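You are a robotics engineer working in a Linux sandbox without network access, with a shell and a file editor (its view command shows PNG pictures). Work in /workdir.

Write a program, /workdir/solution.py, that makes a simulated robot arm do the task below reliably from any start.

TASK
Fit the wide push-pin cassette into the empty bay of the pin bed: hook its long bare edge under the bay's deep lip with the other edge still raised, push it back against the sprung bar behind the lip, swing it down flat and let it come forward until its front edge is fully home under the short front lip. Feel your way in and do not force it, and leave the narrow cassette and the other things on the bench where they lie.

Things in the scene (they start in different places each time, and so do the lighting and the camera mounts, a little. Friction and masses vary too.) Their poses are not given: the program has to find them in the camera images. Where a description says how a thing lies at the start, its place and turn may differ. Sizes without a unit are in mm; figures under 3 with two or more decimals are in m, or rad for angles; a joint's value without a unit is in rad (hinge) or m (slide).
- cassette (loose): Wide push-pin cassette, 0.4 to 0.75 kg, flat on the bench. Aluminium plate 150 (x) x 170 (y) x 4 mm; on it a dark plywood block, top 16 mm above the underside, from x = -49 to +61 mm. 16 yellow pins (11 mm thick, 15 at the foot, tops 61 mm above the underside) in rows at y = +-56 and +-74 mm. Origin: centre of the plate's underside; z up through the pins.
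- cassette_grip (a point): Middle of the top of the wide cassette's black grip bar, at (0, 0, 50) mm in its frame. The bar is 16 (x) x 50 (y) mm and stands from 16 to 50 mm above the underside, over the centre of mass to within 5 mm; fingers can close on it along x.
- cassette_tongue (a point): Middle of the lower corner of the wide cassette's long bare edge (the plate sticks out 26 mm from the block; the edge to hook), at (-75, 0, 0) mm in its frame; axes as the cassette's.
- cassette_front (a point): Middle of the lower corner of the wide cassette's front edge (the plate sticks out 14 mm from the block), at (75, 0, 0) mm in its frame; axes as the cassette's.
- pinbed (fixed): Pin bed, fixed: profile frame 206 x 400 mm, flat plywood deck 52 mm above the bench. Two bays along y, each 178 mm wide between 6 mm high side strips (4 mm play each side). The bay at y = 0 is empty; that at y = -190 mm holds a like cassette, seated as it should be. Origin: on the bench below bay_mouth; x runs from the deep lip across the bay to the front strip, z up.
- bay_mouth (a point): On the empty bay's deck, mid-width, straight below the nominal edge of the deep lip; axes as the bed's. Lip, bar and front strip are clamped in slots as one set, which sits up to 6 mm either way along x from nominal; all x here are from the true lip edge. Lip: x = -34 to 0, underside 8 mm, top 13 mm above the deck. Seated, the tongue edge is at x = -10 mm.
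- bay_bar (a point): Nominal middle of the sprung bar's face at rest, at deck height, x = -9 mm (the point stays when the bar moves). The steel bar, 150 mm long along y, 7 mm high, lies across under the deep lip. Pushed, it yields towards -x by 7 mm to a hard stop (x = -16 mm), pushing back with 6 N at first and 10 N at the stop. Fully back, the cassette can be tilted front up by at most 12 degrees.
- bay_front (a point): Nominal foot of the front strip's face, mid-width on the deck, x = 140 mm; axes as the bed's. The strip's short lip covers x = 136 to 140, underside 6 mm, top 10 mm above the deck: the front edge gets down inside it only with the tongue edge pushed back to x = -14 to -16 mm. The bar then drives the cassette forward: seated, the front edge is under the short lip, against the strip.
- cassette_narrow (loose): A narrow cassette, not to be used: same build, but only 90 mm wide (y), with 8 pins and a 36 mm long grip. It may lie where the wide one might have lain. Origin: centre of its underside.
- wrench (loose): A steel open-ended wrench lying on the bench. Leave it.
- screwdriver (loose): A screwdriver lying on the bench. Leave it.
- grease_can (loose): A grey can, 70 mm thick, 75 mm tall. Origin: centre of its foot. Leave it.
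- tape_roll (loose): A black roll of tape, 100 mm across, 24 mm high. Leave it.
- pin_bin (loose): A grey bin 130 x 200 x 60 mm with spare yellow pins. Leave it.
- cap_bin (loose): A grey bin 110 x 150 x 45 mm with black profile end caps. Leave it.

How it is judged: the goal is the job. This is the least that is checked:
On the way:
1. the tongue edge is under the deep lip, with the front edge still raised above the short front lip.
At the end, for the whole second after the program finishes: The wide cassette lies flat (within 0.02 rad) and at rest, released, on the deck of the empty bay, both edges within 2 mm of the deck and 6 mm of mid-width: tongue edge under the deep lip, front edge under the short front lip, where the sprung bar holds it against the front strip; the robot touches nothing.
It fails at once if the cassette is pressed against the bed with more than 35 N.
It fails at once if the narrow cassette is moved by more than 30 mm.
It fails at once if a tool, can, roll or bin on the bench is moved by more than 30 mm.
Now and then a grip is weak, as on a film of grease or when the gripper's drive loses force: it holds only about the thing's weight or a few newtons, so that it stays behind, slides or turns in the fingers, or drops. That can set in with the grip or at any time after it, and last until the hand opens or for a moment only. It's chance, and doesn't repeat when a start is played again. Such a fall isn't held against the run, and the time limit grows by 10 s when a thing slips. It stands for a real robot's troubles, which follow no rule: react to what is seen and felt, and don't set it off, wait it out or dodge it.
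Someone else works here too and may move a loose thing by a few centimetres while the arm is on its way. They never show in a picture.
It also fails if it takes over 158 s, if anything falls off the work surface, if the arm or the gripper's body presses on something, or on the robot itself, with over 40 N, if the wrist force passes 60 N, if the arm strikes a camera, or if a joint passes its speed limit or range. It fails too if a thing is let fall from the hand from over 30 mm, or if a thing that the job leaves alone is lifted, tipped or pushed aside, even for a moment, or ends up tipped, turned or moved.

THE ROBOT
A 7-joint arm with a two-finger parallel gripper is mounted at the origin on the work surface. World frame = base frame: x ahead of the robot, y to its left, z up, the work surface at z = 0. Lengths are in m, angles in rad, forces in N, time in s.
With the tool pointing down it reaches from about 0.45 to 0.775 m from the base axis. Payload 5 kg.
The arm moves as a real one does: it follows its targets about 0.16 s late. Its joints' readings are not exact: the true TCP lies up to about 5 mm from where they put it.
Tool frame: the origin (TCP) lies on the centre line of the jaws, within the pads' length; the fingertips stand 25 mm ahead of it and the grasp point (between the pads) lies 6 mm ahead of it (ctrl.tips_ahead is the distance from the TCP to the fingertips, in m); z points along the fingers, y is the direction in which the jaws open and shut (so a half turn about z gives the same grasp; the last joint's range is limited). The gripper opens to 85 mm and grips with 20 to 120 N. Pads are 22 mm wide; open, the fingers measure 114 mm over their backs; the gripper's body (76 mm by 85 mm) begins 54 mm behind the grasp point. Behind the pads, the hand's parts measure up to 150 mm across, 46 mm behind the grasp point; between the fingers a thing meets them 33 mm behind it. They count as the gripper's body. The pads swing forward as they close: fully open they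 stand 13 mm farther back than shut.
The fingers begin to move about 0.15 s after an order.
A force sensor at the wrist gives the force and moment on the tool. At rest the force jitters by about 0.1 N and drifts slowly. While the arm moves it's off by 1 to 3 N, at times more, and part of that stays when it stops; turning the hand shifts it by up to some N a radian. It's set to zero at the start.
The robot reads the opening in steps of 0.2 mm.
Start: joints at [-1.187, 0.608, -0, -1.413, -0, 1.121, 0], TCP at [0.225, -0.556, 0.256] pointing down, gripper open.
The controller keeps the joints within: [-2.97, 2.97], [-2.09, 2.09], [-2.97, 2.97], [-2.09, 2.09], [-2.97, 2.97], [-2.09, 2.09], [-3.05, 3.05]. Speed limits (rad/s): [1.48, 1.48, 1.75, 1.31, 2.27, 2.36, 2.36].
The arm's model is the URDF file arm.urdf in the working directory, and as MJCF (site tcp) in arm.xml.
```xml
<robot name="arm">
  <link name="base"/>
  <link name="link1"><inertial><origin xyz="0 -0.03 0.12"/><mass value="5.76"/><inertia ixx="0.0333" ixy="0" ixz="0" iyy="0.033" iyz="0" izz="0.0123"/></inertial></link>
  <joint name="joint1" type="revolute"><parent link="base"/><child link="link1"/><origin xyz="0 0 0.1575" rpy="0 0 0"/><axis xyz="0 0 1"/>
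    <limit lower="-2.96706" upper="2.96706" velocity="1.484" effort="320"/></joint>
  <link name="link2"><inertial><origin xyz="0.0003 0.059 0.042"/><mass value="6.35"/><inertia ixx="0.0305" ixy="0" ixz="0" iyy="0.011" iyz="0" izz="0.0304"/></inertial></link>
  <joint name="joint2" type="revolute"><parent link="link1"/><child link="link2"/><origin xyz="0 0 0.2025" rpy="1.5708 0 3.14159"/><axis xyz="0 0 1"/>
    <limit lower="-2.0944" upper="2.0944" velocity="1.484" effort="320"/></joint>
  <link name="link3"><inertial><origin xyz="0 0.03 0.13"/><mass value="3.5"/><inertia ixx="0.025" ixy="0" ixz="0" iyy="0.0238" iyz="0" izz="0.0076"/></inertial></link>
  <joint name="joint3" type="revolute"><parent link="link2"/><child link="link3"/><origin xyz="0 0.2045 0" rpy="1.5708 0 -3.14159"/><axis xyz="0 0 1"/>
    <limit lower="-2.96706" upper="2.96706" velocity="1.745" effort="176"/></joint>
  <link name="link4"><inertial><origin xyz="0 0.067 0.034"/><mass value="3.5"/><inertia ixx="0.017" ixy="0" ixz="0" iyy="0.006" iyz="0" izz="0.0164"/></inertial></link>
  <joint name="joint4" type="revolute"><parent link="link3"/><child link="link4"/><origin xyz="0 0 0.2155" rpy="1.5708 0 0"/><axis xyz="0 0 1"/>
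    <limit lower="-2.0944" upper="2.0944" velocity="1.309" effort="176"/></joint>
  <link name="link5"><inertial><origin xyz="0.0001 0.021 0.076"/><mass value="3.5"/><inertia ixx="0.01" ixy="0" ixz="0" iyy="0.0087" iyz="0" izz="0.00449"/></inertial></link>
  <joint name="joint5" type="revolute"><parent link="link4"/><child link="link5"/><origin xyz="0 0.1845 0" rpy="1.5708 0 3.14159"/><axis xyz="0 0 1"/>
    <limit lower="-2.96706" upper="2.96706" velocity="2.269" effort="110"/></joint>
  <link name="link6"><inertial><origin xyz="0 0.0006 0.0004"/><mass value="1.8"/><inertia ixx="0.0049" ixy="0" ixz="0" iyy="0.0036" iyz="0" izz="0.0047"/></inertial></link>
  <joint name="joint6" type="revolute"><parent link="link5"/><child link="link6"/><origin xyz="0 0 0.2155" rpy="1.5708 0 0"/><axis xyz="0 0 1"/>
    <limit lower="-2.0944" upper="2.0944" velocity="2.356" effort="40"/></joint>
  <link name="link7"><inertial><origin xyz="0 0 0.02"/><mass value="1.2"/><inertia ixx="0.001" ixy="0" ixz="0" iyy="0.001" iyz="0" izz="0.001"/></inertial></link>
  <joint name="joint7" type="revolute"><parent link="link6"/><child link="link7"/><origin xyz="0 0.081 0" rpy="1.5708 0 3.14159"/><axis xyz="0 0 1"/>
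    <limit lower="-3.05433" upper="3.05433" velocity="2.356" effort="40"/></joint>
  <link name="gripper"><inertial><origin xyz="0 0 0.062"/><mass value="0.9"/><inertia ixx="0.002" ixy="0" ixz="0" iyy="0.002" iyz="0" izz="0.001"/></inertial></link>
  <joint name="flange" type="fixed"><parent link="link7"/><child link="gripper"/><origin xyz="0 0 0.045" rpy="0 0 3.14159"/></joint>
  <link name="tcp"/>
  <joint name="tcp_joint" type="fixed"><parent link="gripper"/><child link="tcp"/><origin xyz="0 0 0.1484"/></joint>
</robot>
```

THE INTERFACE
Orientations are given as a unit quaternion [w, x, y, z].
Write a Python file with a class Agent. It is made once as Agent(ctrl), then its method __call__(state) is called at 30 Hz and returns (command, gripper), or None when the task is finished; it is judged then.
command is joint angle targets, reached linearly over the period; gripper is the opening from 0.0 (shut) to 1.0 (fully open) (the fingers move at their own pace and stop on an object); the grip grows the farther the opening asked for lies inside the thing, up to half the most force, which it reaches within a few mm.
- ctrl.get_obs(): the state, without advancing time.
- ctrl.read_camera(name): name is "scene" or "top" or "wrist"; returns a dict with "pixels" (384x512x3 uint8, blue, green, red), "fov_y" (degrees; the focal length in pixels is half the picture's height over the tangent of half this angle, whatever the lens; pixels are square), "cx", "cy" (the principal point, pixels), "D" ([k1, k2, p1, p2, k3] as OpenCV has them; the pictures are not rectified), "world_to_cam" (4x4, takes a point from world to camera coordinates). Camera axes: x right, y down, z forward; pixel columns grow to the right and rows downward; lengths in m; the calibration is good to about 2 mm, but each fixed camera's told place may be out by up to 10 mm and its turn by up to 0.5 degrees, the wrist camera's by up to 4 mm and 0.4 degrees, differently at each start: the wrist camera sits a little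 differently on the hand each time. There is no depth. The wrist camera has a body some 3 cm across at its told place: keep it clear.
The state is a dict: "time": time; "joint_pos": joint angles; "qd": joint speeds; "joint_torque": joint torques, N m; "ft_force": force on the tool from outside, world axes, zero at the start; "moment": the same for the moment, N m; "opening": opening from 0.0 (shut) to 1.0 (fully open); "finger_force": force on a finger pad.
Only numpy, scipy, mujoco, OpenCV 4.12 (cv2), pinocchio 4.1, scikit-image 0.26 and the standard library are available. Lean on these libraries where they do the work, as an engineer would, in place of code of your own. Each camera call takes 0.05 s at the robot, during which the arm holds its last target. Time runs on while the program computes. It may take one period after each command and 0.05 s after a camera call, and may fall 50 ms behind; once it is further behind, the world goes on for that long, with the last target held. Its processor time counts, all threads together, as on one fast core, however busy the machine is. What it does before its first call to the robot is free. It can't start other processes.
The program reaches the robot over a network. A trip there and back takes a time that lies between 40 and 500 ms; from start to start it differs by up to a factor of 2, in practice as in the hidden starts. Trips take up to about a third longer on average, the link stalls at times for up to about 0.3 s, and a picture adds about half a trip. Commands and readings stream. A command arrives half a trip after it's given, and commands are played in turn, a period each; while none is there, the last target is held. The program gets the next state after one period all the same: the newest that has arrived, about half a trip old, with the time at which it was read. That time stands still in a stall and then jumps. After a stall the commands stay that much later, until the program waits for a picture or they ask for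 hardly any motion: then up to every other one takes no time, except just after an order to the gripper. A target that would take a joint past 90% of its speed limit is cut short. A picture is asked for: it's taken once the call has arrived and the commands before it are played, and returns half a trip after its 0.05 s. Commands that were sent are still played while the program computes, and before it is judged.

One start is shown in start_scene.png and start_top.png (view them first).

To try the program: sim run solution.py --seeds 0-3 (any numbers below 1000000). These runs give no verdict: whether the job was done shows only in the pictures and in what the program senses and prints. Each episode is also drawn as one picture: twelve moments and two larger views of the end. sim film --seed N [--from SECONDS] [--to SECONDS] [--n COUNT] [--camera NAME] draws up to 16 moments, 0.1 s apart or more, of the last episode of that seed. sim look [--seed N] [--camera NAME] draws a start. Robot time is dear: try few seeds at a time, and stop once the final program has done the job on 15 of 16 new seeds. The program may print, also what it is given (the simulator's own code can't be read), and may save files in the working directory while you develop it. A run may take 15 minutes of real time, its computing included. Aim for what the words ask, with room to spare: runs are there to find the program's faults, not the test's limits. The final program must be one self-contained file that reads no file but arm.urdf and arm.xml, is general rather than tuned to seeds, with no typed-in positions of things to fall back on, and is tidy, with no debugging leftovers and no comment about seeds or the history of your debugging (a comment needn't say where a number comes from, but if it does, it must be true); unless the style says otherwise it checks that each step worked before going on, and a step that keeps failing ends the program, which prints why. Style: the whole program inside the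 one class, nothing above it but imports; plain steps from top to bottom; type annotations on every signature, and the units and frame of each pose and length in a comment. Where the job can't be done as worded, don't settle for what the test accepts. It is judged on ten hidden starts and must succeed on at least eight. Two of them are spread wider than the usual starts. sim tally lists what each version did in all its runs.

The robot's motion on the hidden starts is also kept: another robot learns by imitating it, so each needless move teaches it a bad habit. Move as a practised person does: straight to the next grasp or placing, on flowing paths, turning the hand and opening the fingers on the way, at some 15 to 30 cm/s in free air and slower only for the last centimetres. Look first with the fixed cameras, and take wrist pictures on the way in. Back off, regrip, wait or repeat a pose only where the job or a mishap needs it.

View /workdir/start_scene.png

View /workdir/start_top.png

```bash
cd /workdir; ls -la; cat arm.xml; sim --help; nproc; python -V
```

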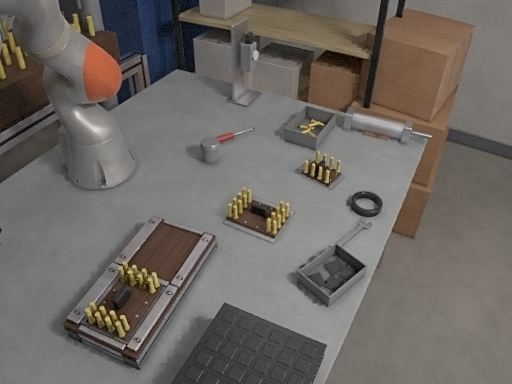

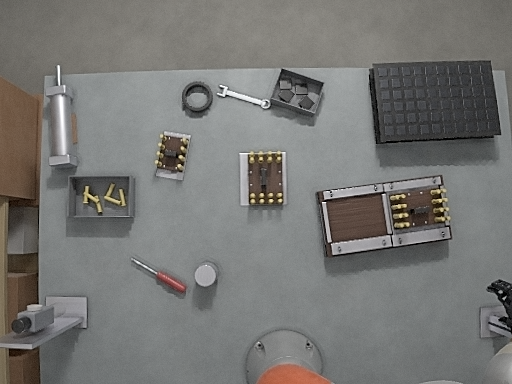

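```text
total 568
drwxr-xr-x  3 agent agent   4096 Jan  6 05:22 .
drwxr-xr-x 23 root  root    4096 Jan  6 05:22 ..
-rw-r--r--  1 agent agent   3293 Jan  1  1970 arm.urdf
-rw-r--r--  1 agent agent   2247 Jan  1  1970 arm.xml
drwxr-xr-x  2 agent agent   4096 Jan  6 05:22 pics
-rw-r--r--  1 agent agent 284996 Jan  1  1970 start_scene.png
-rw-r--r--  1 agent agent 273900 Jan  1  1970 start_top.png
<mujoco model="arm">
  <compiler angle="radian" eulerseq="XYZ"/>
  <worldbody>
    <body name="link1" pos="0 0 0.1575" euler="0 0 0">
      <joint name="joint1" axis="0 0 1" range="-2.96706 2.96706" armature="6.59"/>
      <inertial pos="0 -0.03 0.12" mass="5.76" fullinertia="0.0333 0.033 0.0123 0 0 0"/>
      <body name="link2" pos="0 0 0.2025" euler="1.5708 0 3.14159">
        <joint name="joint2" axis="0 0 1" range="-2.0944 2.0944" armature="6.58"/>
        <inertial pos="0.0003 0.059 0.042" mass="6.35" fullinertia="0.0305 0.011 0.0304 0 0 0"/>
        <body name="link3" pos="0 0.2045 0" euler="1.5708 0 -3.14159">
          <joint name="joint3" axis="0 0 1" range="-2.96706 2.96706" armature="3.12"/>
          <inertial pos="0 0.03 0.13" mass="3.5" fullinertia="0.025 0.0238 0.0076 0 0 0"/>
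          <body name="link4" pos="0 0 0.2155" euler="1.5708 0 0">
            <joint name="joint4" axis="0 0 1" range="-2.0944 2.0944" armature="3.12"/>
            <inertial pos="0 0.067 0.034" mass="3.5" fullinertia="0.017 0.006 0.0164 0 0 0"/>
            <body name="link5" pos="0 0.1845 0" euler="1.5708 0 3.14159">
              <joint name="joint5" axis="0 0 1" range="-2.96706 2.96706" armature="1.76"/>
              <inertial pos="0.0001 0.021 0.076" mass="3.5" fullinertia="0.01 0.0087 0.00449 0 0 0"/>
              <body name="link6" pos="0 0 0.2155" euler="1.5708 0 0">
                <joint name="joint6" axis="0 0 1" range="-2.0944 2.0944" armature="0.512"/>
                <inertial pos="0 0.0006 0.0004" mass="1.8" fullinertia="0.0049 0.0036 0.0047 0 0 0"/>
                <body name="link7" pos="0 0.081 0" euler="1.5708 0 3.14159">
                  <joint name="joint7" axis="0 0 1" range="-3.05433 3.05433" armature="0.504"/>
                  <inertial pos="0 0 0.02" mass="1.2" fullinertia="0.001 0.001 0.001 0 0 0"/>
                  <body name="gripper" pos="0 0 0.045" euler="0 0 3.14159">
                    <inertial pos="0 0 0.062" mass="0.9" diaginertia="0.002 0.002 0.001"/>
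                    <site name="tcp" pos="0 0 0.1484"/>
                  </body>
                </body>
              </body>
            </body>
          </body>
        </body>
      </body>
    </body>
  </worldbody>
</mujoco>usage: sim [-h] {run,look,film,tally} ...

positional arguments:
  {run,look,film,tally}

options:
  -h, --help            show this help message and exit
4
Python 3.13.15
```

```bash
cd /workdir; sim run --help; sim look --help; sim film --help; ls pics; cat > probe.py <<'E'
import numpy as np, cv2, pickle, time
class Agent:
    def __init__(s, ctrl):
        s.c=ctrl
        print([a for a in dir(ctrl) if not a.startswith('_')], ctrl.tips_ahead)
        s.n=0
    def __call__(s, st):
        d={}
        print(st)
        for n in ['top','scene','wrist']:
            d[n]=s.c.read_camera(n)
            print(n,{k:v for k,v in d[n].items() if k!='pixels'}, s.c.get_obs()['time'])
        d['st']=st
        import os
        os.makedirs('data',exist_ok=True)
        pickle.dump(d,open('data/start_%d.pkl'%(time.time()*1000%1e9),'wb'))
        return None
E
sim run probe.py --seeds 0; ls data pics
```

```text
usage: sim run [-h] [--seeds SEEDS] [--film] program

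positional arguments:
  program

options:
  -h, --help     show this help message and exit
  --seeds SEEDS
  --film
usage: sim look [-h] [--seed SEED] [--camera CAMERA]

options:
  -h, --help       show this help message and exit
  --seed SEED
  --camera CAMERA
usage: sim film [-h] [--seed SEED] [--from START] [--to STOP] [--n N]
                [--camera CAMERA]

options:
  -h, --help       show this help message and exit
  --seed SEED
  --from START
  --to STOP
  --n N
  --camera CAMERA
seed 0: ran (3.14 s)
  peaks (forces smoothed over 0.04 s; joint_speed as a share of its limit): {'wrist_N': 0.03, 'joint_speed': 0.0}
  printed:
    ['PlanningError', 'get_obs', 'read_camera', 'tips_ahead'] 0.025
    {'time': 0.0, 'joint_pos': array([-1.18700363e+00,  6.07798194e-01,  6.95774214e-06, -1.41319817e+00,
           -6.41053524e-08,  1.12058988e+00,  6.85022385e-06]), 'qd': array([-7.29982299e-04, -4.10453308e-04, -7.55073594e-04, -5.59818779e-04,
            4.39060413e-04,  5.39218452e-04,  5.80968928e-05]), 'joint_torque': array([-3.81095023e-03, -5.83096507e+01, -4.32687450e-01,  2.39078879e+01,
           -6.36616054e-01, -3.65019358e-03,  3.91590222e-03]), 'ft_force': array([0., 0., 0.]), 'moment': array([-0.00140651, -0.00090978, -0.00211562]), 'finger_force': 0.0, 'opening': 1.0008196721311475}
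    top {'fov_y': 49.88219732370183, 'cx': 244.00302889705696, 'cy': 195.62809431673512, 'D': array([-0.11444412,  0.        ,  0.        ,  0.        ,  0.        ]), 'world_to_cam': array([[-0.01019158, -0.99994709,  0.00139488,  0.1063468 ],
           [-0.99610453,  0.01003021, -0.08760798,  0.54767506],
           [ 0.08758936, -0.00228231, -0.99615405,  1.26959324],
           [ 0.        ,  0.        ,  0.        ,  1.        ]])} 0.4083
    scene {'fov_y': 48.400091437342304, 'cx': 252.81366713531958, 'cy': 185.1339278317924, 'D': array([-0.14016596,  0.        ,  0.        ,  0.        ,  0.        ]), 'world_to_cam': array([[ 8.83247841e-01,  4.68906412e-01,  1.68799060e-04,
            -5.23326615e-01],
           [ 3.00004249e-01, -5.64821327e-01, -7.68748541e-01,
            -4.54433282e-02],
           [-3.60375778e-01,  6.79046130e-01, -6.39551133e-01,
             1.49969818e+00],
           [ 0.00000000e+00,  0.00000000e+00,  0.00000000e+00,
             1.00000000e+00]])} 1.05
    wrist {'fov_y': 59.317570076526074, 'cx': 253.02824840034424, 'cy': 188.86486124787191, 'D': array([-0.06918644,  0.        ,  0.        ,  0.        ,  0.        ]), 'world_to_cam': array([[-9.26915298e-01, -3.75270543e-01, -2.22682642e-04,
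             1.92708194e-02],
           [-3.62204284e-01,  8.94486205e-01,  2.62111589e-01,
             5.44961243e-01],
           [-9.81635719e-02,  2.43035899e-01, -9.65037546e-01,
             5.35102018e-01],
           [ 0.00000000e+00,  0.00000000e+00,  0.00000000e+00,
             1.00000000e+00]])} 1.6333
1 run
data:
start_212984698.pkl

pics:
```

```bash
cd /workdir; sed -i '/print/d' probe.py; mv data/start_*.pkl data/s0.pkl; sim run probe.py --seeds 1-7 | grep -v peaks; ls -tr data; ls pics . ; cat > t.py <<'E'
import pickle,glob,cv2,numpy as np,mujoco,os
np.set_printoptions(precision=4,suppress=True)
for i,f in enumerate(sorted(glob.glob('data/start_*'),key=os.path.getmtime)): os.rename(f,f'data/s{i+1}.pkl')
m=mujoco.MjModel.from_xml_path('arm.xml');d=mujoco.MjData(m)
ims=[]
for i in range(8):
    D=pickle.load(open(f'data/s{i}.pkl','rb'))
    d.qpos[:]=D['st']['joint_pos'];mujoco.mj_kinematics(m,d)
    T=np.eye(4);T[:3,:3]=d.site_xmat[0].reshape(3,3);T[:3,3]=d.site_xpos[0]
    if i<2: print(T);print(np.linalg.inv(D['wrist']['world_to_cam']@T))
    print([np.linalg.inv(D[n]['world_to_cam'])[:3,3] for n in ['top','scene']],[D[n]['fov_y'] for n in ['top','scene','wrist']])
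    ims.append(np.hstack([D[n]['pixels'] for n in ['top','scene','wrist']]))
cv2.imwrite('pics/a.png',np.vstack(ims[:4]));cv2.imwrite('pics/b.png',np.vstack(ims[4:]))
E
python t.py
```

View /workdir/pics/a.png

View /workdir/pics/b.png

```text
seed 1: ran (2.99 s)
seed 2: ran (2.91 s)
seed 3: ran (3.83 s)
seed 4: ran (3.88 s)
seed 5: ran (3.28 s)
seed 6: ran (3.03 s)
seed 7: ran (3.75 s)
7 run
s0.pkl
start_213006105.pkl
start_213006145.pkl
start_213006956.pkl
start_213006970.pkl
start_213011414.pkl
start_213011817.pkl
start_213013105.pkl
.:
arm.urdf
arm.xml
data
pics
probe.py
start_scene.png
start_top.png

pics:
[[ 0.3744 -0.9273  0.      0.2247]
 [-0.9273 -0.3744 -0.     -0.5563]
 [ 0.     -0.     -1.      0.2563]
 [ 0.      0.      0.      1.    ]]
[[ 0.0009 -0.965  -0.2621  0.0662]
 [ 1.      0.0009  0.     -0.0198]
 [ 0.0002 -0.2621  0.965  -0.1172]
 [ 0.      0.      0.      1.    ]]
[array([0.4354, 0.1037, 1.3125]), array([ 1.0163, -0.7986,  0.9243])] [49.88219732370183, 48.400091437342304, 59.317570076526074]
[[ 0.3744 -0.9272 -0.      0.2247]
 [-0.9272 -0.3744  0.     -0.5563]
 [-0.     -0.     -1.      0.2563]
 [ 0.      0.      0.      1.    ]]
[[ 0.0009 -0.965  -0.2621  0.0662]
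 [ 1.      0.0009  0.     -0.0198]
 [ 0.0002 -0.2621  0.965  -0.1172]
 [ 0.      0.      0.      1.    ]]
[array([0.413 , 0.1158, 1.3304]), array([ 1.0208, -0.8189,  0.8821])] [49.88219732370183, 48.400091437342304, 59.317570076526074]
[array([0.4279, 0.1309, 1.3402]), array([ 1.0343, -0.7893,  0.9061])] [49.88219732370183, 48.400091437342304, 59.317570076526074]
[array([0.4148, 0.1021, 1.3321]), array([ 1.032 , -0.7799,  0.9107])] [49.88219732370183, 48.400091437342304, 59.317570076526074]
[array([0.4405, 0.1143, 1.3403]), array([ 1.0349, -0.8038,  0.9077])] [49.88219732370183, 48.400091437342304, 59.317570076526074]
[array([0.4504, 0.1014, 1.3262]), array([ 1.0189, -0.8011,  0.9163])] [49.88219732370183, 48.400091437342304, 59.317570076526074]
[array([0.425 , 0.1264, 1.3209]), array([ 1.0246, -0.8083,  0.9085])] [49.88219732370183, 48.400091437342304, 59.317570076526074]
[array([0.4088, 0.1043, 1.3155]), array([ 1.0095, -0.8125,  0.8827])] [49.88219732370183, 48.400091437342304, 59.317570076526074]
```

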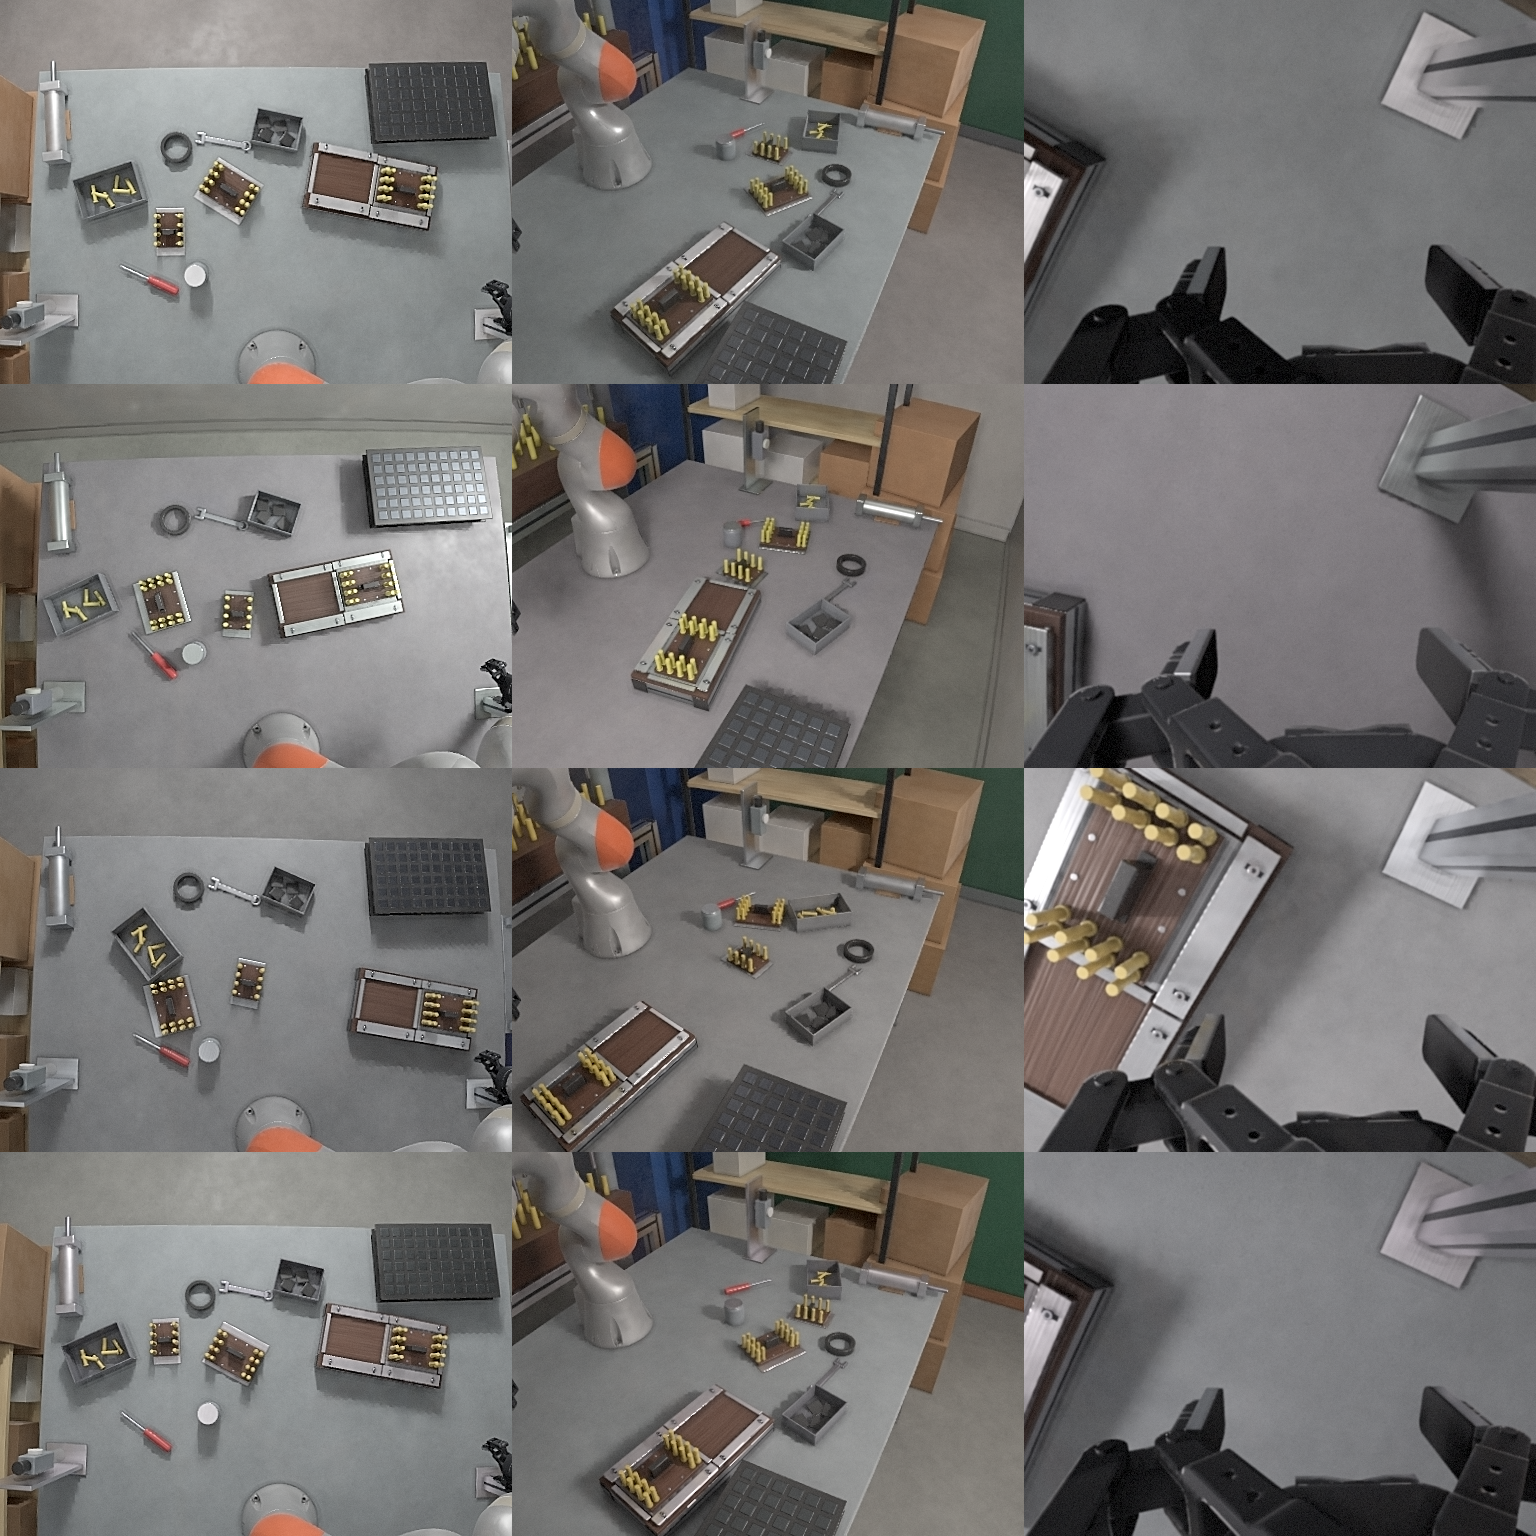

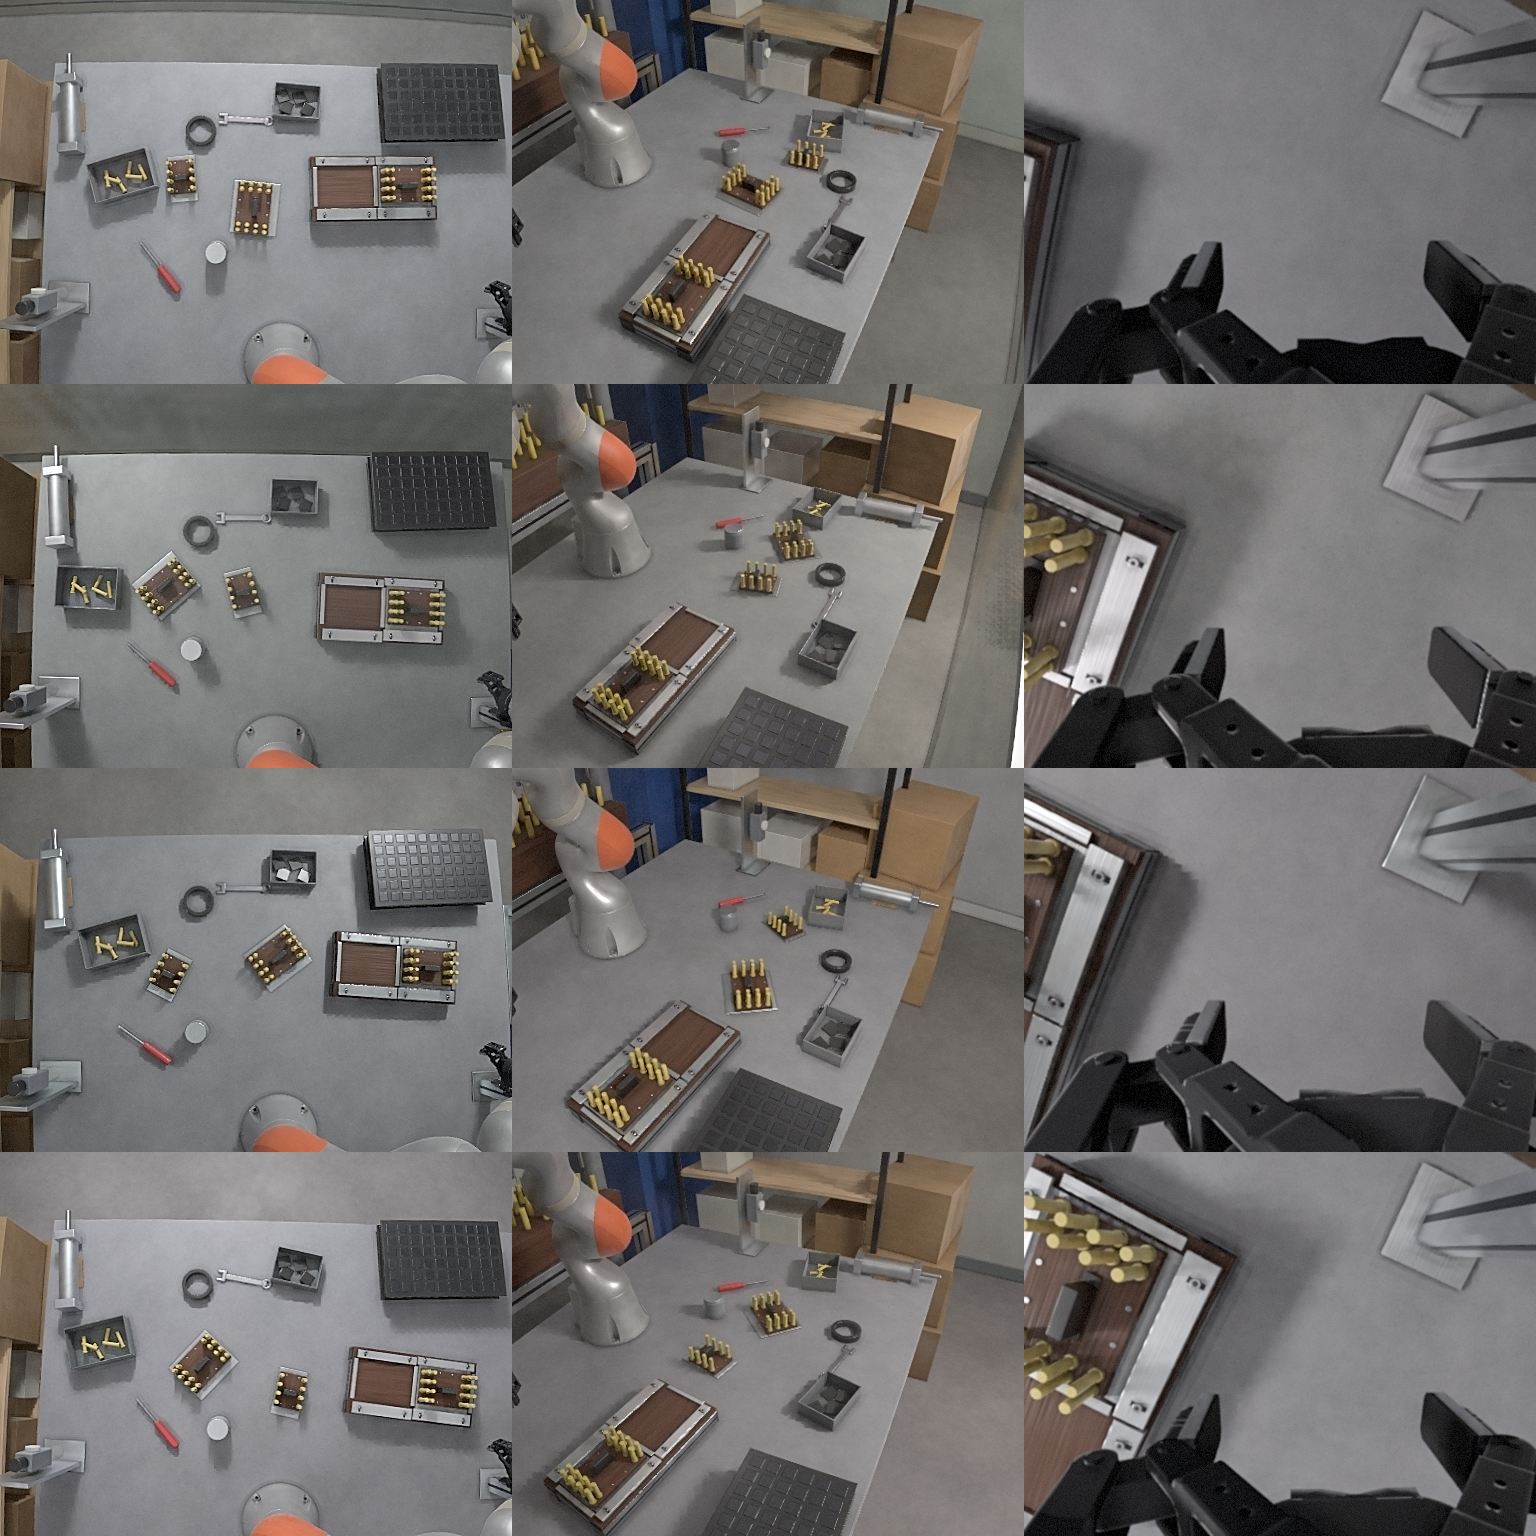

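```bash
cd /workdir; cat > lib.py <<'E'
import pickle,glob,cv2,numpy as np,mujoco,os
np.set_printoptions(precision=4,suppress=True,linewidth=160)
def K(c):
    f=192/np.tan(np.radians(c['fov_y'])/2);return np.array([[f,0,c['cx']],[0,f,c['cy']],[0,0,1]])
def proj(c,P):
    T=c['world_to_cam'];P=np.asarray(P,float).reshape(-1,3)@T[:3,:3].T+T[:3,3]
    x=P[:,:2]/P[:,2:];r=(x**2).sum(1,keepdims=True);k=K(c)
    return x*(1+c['D'][0]*r)*k[0,0]+k[:2,2]
def ortho(c,z,x0,y0,half,res,yaw=0):
    n=int(2*half/res);a=(np.arange(n)-n/2)*res
    U,V=np.meshgrid(a,-a)
    X=x0+np.cos(yaw)*U-np.sin(yaw)*V;Y=y0+np.sin(yaw)*U+np.cos(yaw)*V
    uv=proj(c,np.stack([X,Y,X*0+z],-1)).reshape(n,n,2).astype(np.float32)
    return cv2.remap(c['pixels'],uv,None,cv2.INTER_CUBIC)
def back(c,uv,z):
    x=cv2.undistortPoints(np.array(uv,float).reshape(-1,1,2),K(c),c['D']).reshape(-1,2)
    T=np.linalg.inv(c['world_to_cam']);d=np.c_[x,np.ones(len(x))]@T[:3,:3].T
    return T[:3,3]+d*((z-T[2,3])/d[:,2])[:,None]
E
cat > t.py <<'E'
from lib import *
D=pickle.load(open('data/s0.pkl','rb'))
print(back(D['top'],[[228,190]],.05),back(D['top'],[[340,180],[405,190]],.052), back(D['wrist'],[[420,75]],0))
a=cv2.resize(D['top']['pixels'][120:270,140:460],None,fx=4.5,fy=4.5,interpolation=cv2.INTER_CUBIC)
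b=cv2.resize(D['scene']['pixels'][120:370,30:350],None,fx=4.5,fy=4.5,interpolation=cv2.INTER_CUBIC)
cv2.imwrite('pics/a.png',np.vstack([a,b]))
E
python t.py; sim look --seed 0
```

View /workdir/pics/a.png

```text
[[0.5643 0.1499 0.05  ]] [[ 0.5918 -0.1969  0.052 ]
 [ 0.5589 -0.4027  0.052 ]] [[ 0.1107 -0.7015  0.    ]]
picture: /workdir/pics/look_1.png
```

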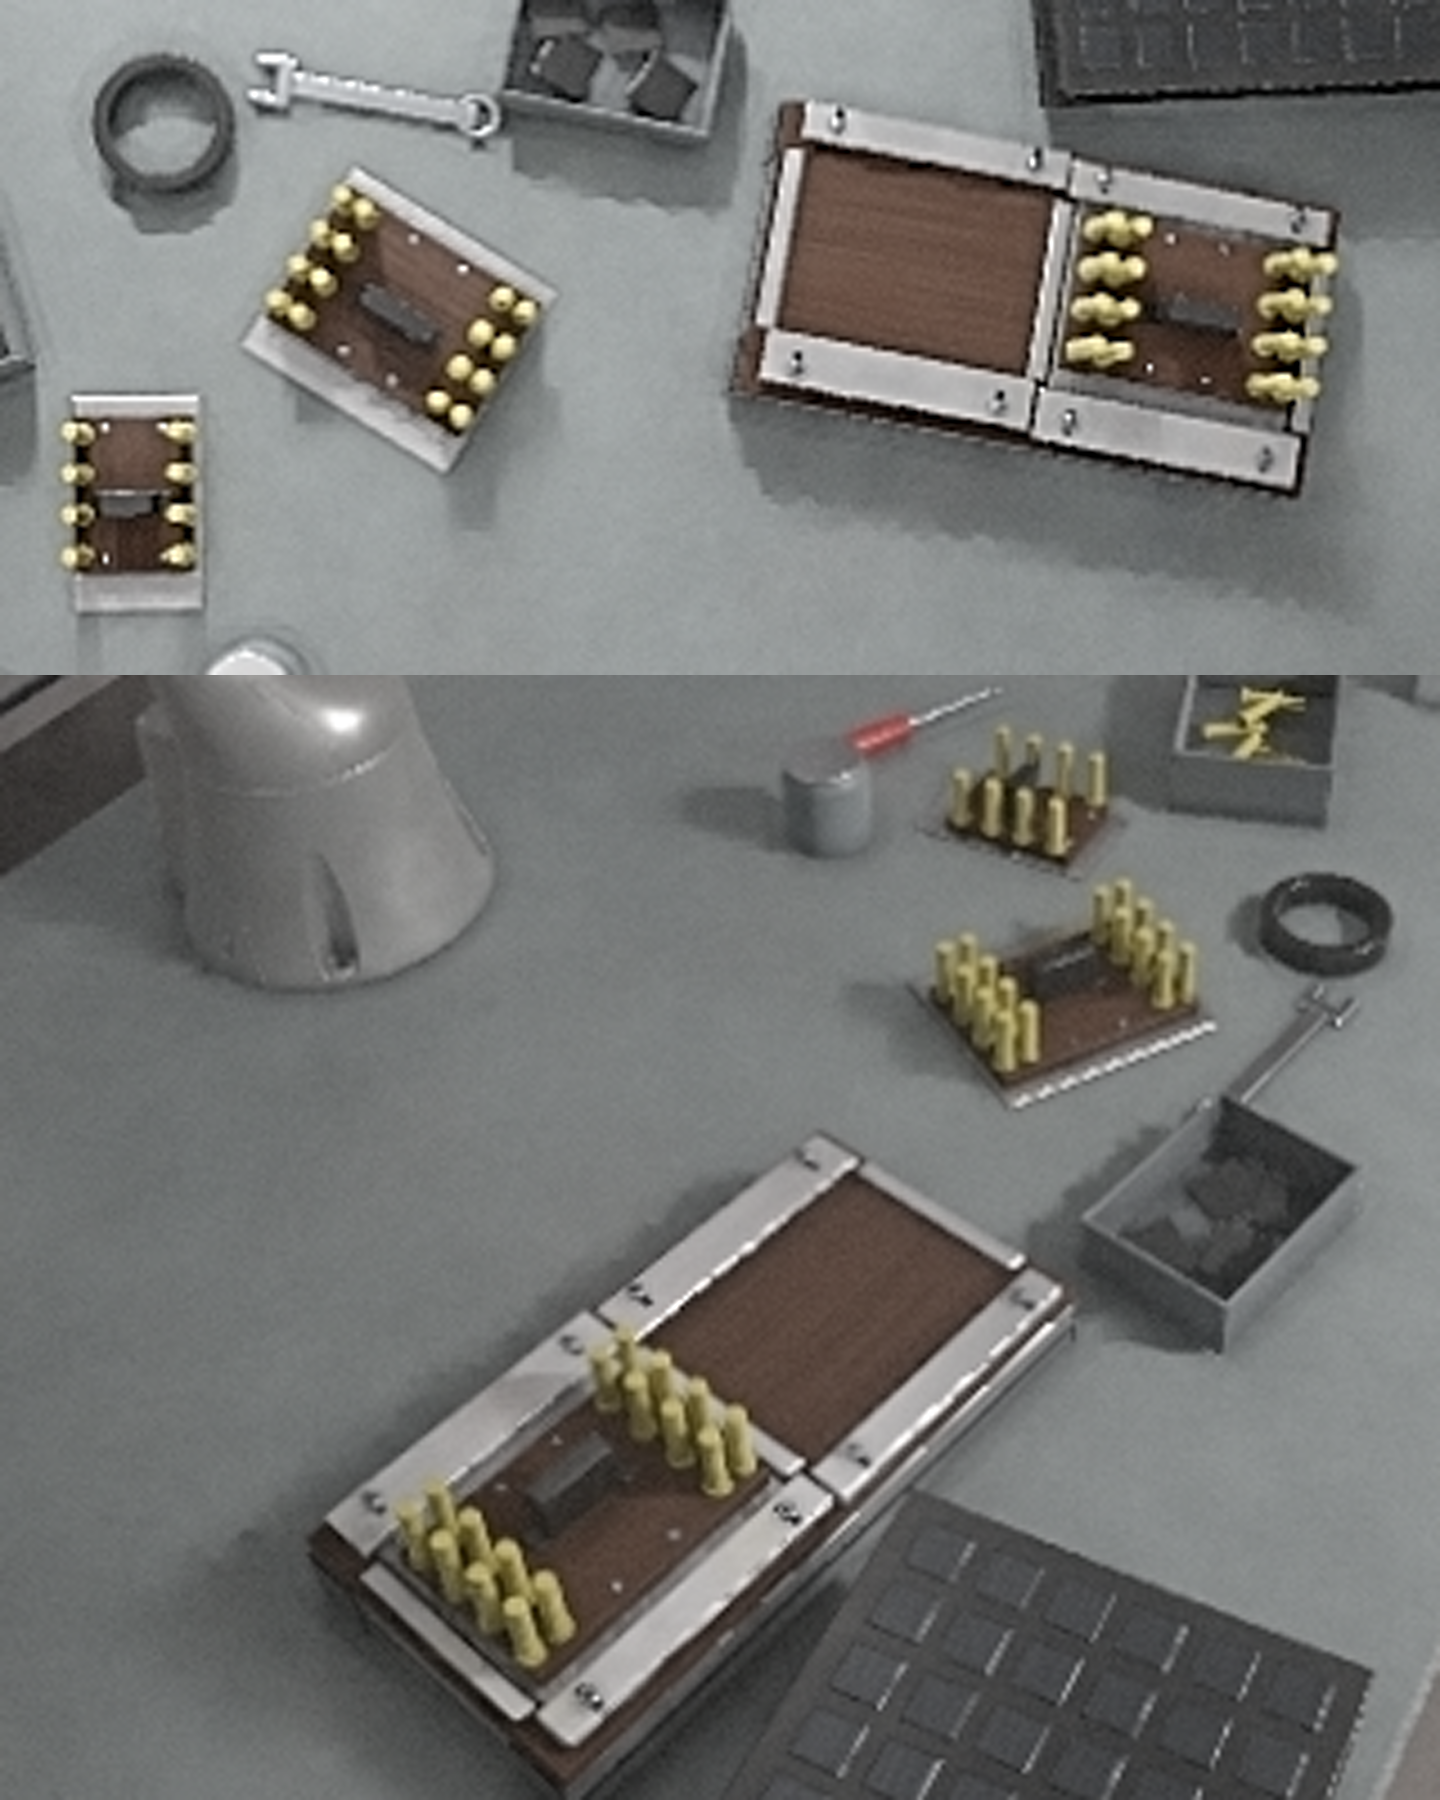

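```bash
cd /workdir; cat > scout.py <<'E'
import numpy as np, cv2, pickle, mujoco
from scipy.spatial.transform import Rotation as R
class Agent:
    def __init__(s, ctrl):
        s.c=ctrl; s.m=mujoco.MjModel.from_xml_path('arm.xml'); s.d=mujoco.MjData(s.m); s.g=s.run(); s.log=[]; s.pics={}; s.grip=1.; s.q=None
    def fk(s,q):
        s.d.qpos[:]=q; mujoco.mj_kinematics(s.m,s.d); mujoco.mj_comPos(s.m,s.d)
        return s.d.site_xpos[0].copy(), s.d.site_xmat[0].reshape(3,3).copy()
    def ik(s,p,Rm,q):
        q=q.copy(); J=np.zeros((6,7)); i=[0,1,3,4,5,6]
        for _ in range(10):
            a,b=s.fk(q); e=np.r_[p-a,R.from_matrix(Rm@b.T).as_rotvec()]
            mujoco.mj_jacSite(s.m,s.d,J[:3],J[3:],0); q[i]+=np.linalg.solve(J[:,i],e)
            if abs(e).max()<1e-6: break
        return q
    def move(s,p,yaw,T):
        p0,R0=s.fk(s.q); y0=np.arctan2(R0[1,0],R0[0,0]); n=int(T*30)
        for k in range(1,n+1):
            u=k/n; u=u**3*(10-15*u+6*u*u)
            s.q=s.ik(p0+(np.array(p)-p0)*u,R.from_euler('xz',[np.pi,y0+(yaw-y0)*u]).as_matrix(),s.q); yield
    def wait(s,T):
        for k in range(int(T*30)): yield
    def pic(s,n): s.pics[n]=s.c.read_camera('wrist'); s.pics[n]['t']=s.st['time']
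    def run(s):
        y=np.radians(-90-9)
        yield from s.move([.59,-.19,.25],y,2.5); s.pic('bay0'); yield from s.wait(.5); s.pic('bay1')
        yield from s.move([.61,-.19,.18],y,1); yield from s.wait(.5); s.pic('bay2')
        y=np.radians(-90-32)
        yield from s.move([.564,.15,.2],y,2.5); yield from s.wait(.5); s.pic('cas0')
        yield from s.move([.564,.15,.13],y,1); yield from s.wait(.5); s.pic('cas1')
        yield from s.move([.564,.15,.09],y,1); yield from s.wait(.5); s.pic('cas2')
        pickle.dump((s.pics,s.log),open('data/scout.pkl','wb'))
    def __call__(s, st):
        s.st=st
        if s.q is None: s.q=st['joint_pos'].copy()
        try: next(s.g)
        except StopIteration: return None
        s.log.append((st,s.q.copy()))
        return s.q,s.grip
E
sim run scout.py --seeds 0; cat > t.py <<'E'
from lib import *
P,L=pickle.load(open('data/scout.pkl','rb'))
im=[cv2.resize(p['pixels'],None,fx=1.5,fy=1.5,interpolation=cv2.INTER_CUBIC) for p in P.values()]
for p in P.values(): print(np.linalg.inv(p['world_to_cam'])[:3,3])
cv2.imwrite('pics/a.png',np.vstack([np.hstack(im[i:i+2]) for i in (0,2,4)]))
E
python t.py
```

View /workdir/pics/a.png

```text
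seed 0: ran (15.5 s)
  peaks (forces smoothed over 0.04 s; joint_speed as a share of its limit): {'wrist_N': 1.45, 'joint_speed': 0.47}
seed 0 drawn, picture: /workdir/pics/film_9_0.png
1 run
[ 0.5978 -0.26    0.3672]
[ 0.5992 -0.2584  0.3672]
[ 0.6192 -0.2584  0.2972]
[0.5457 0.0834 0.3172]
[0.5457 0.0834 0.2473]
[0.5457 0.0834 0.2072]
```

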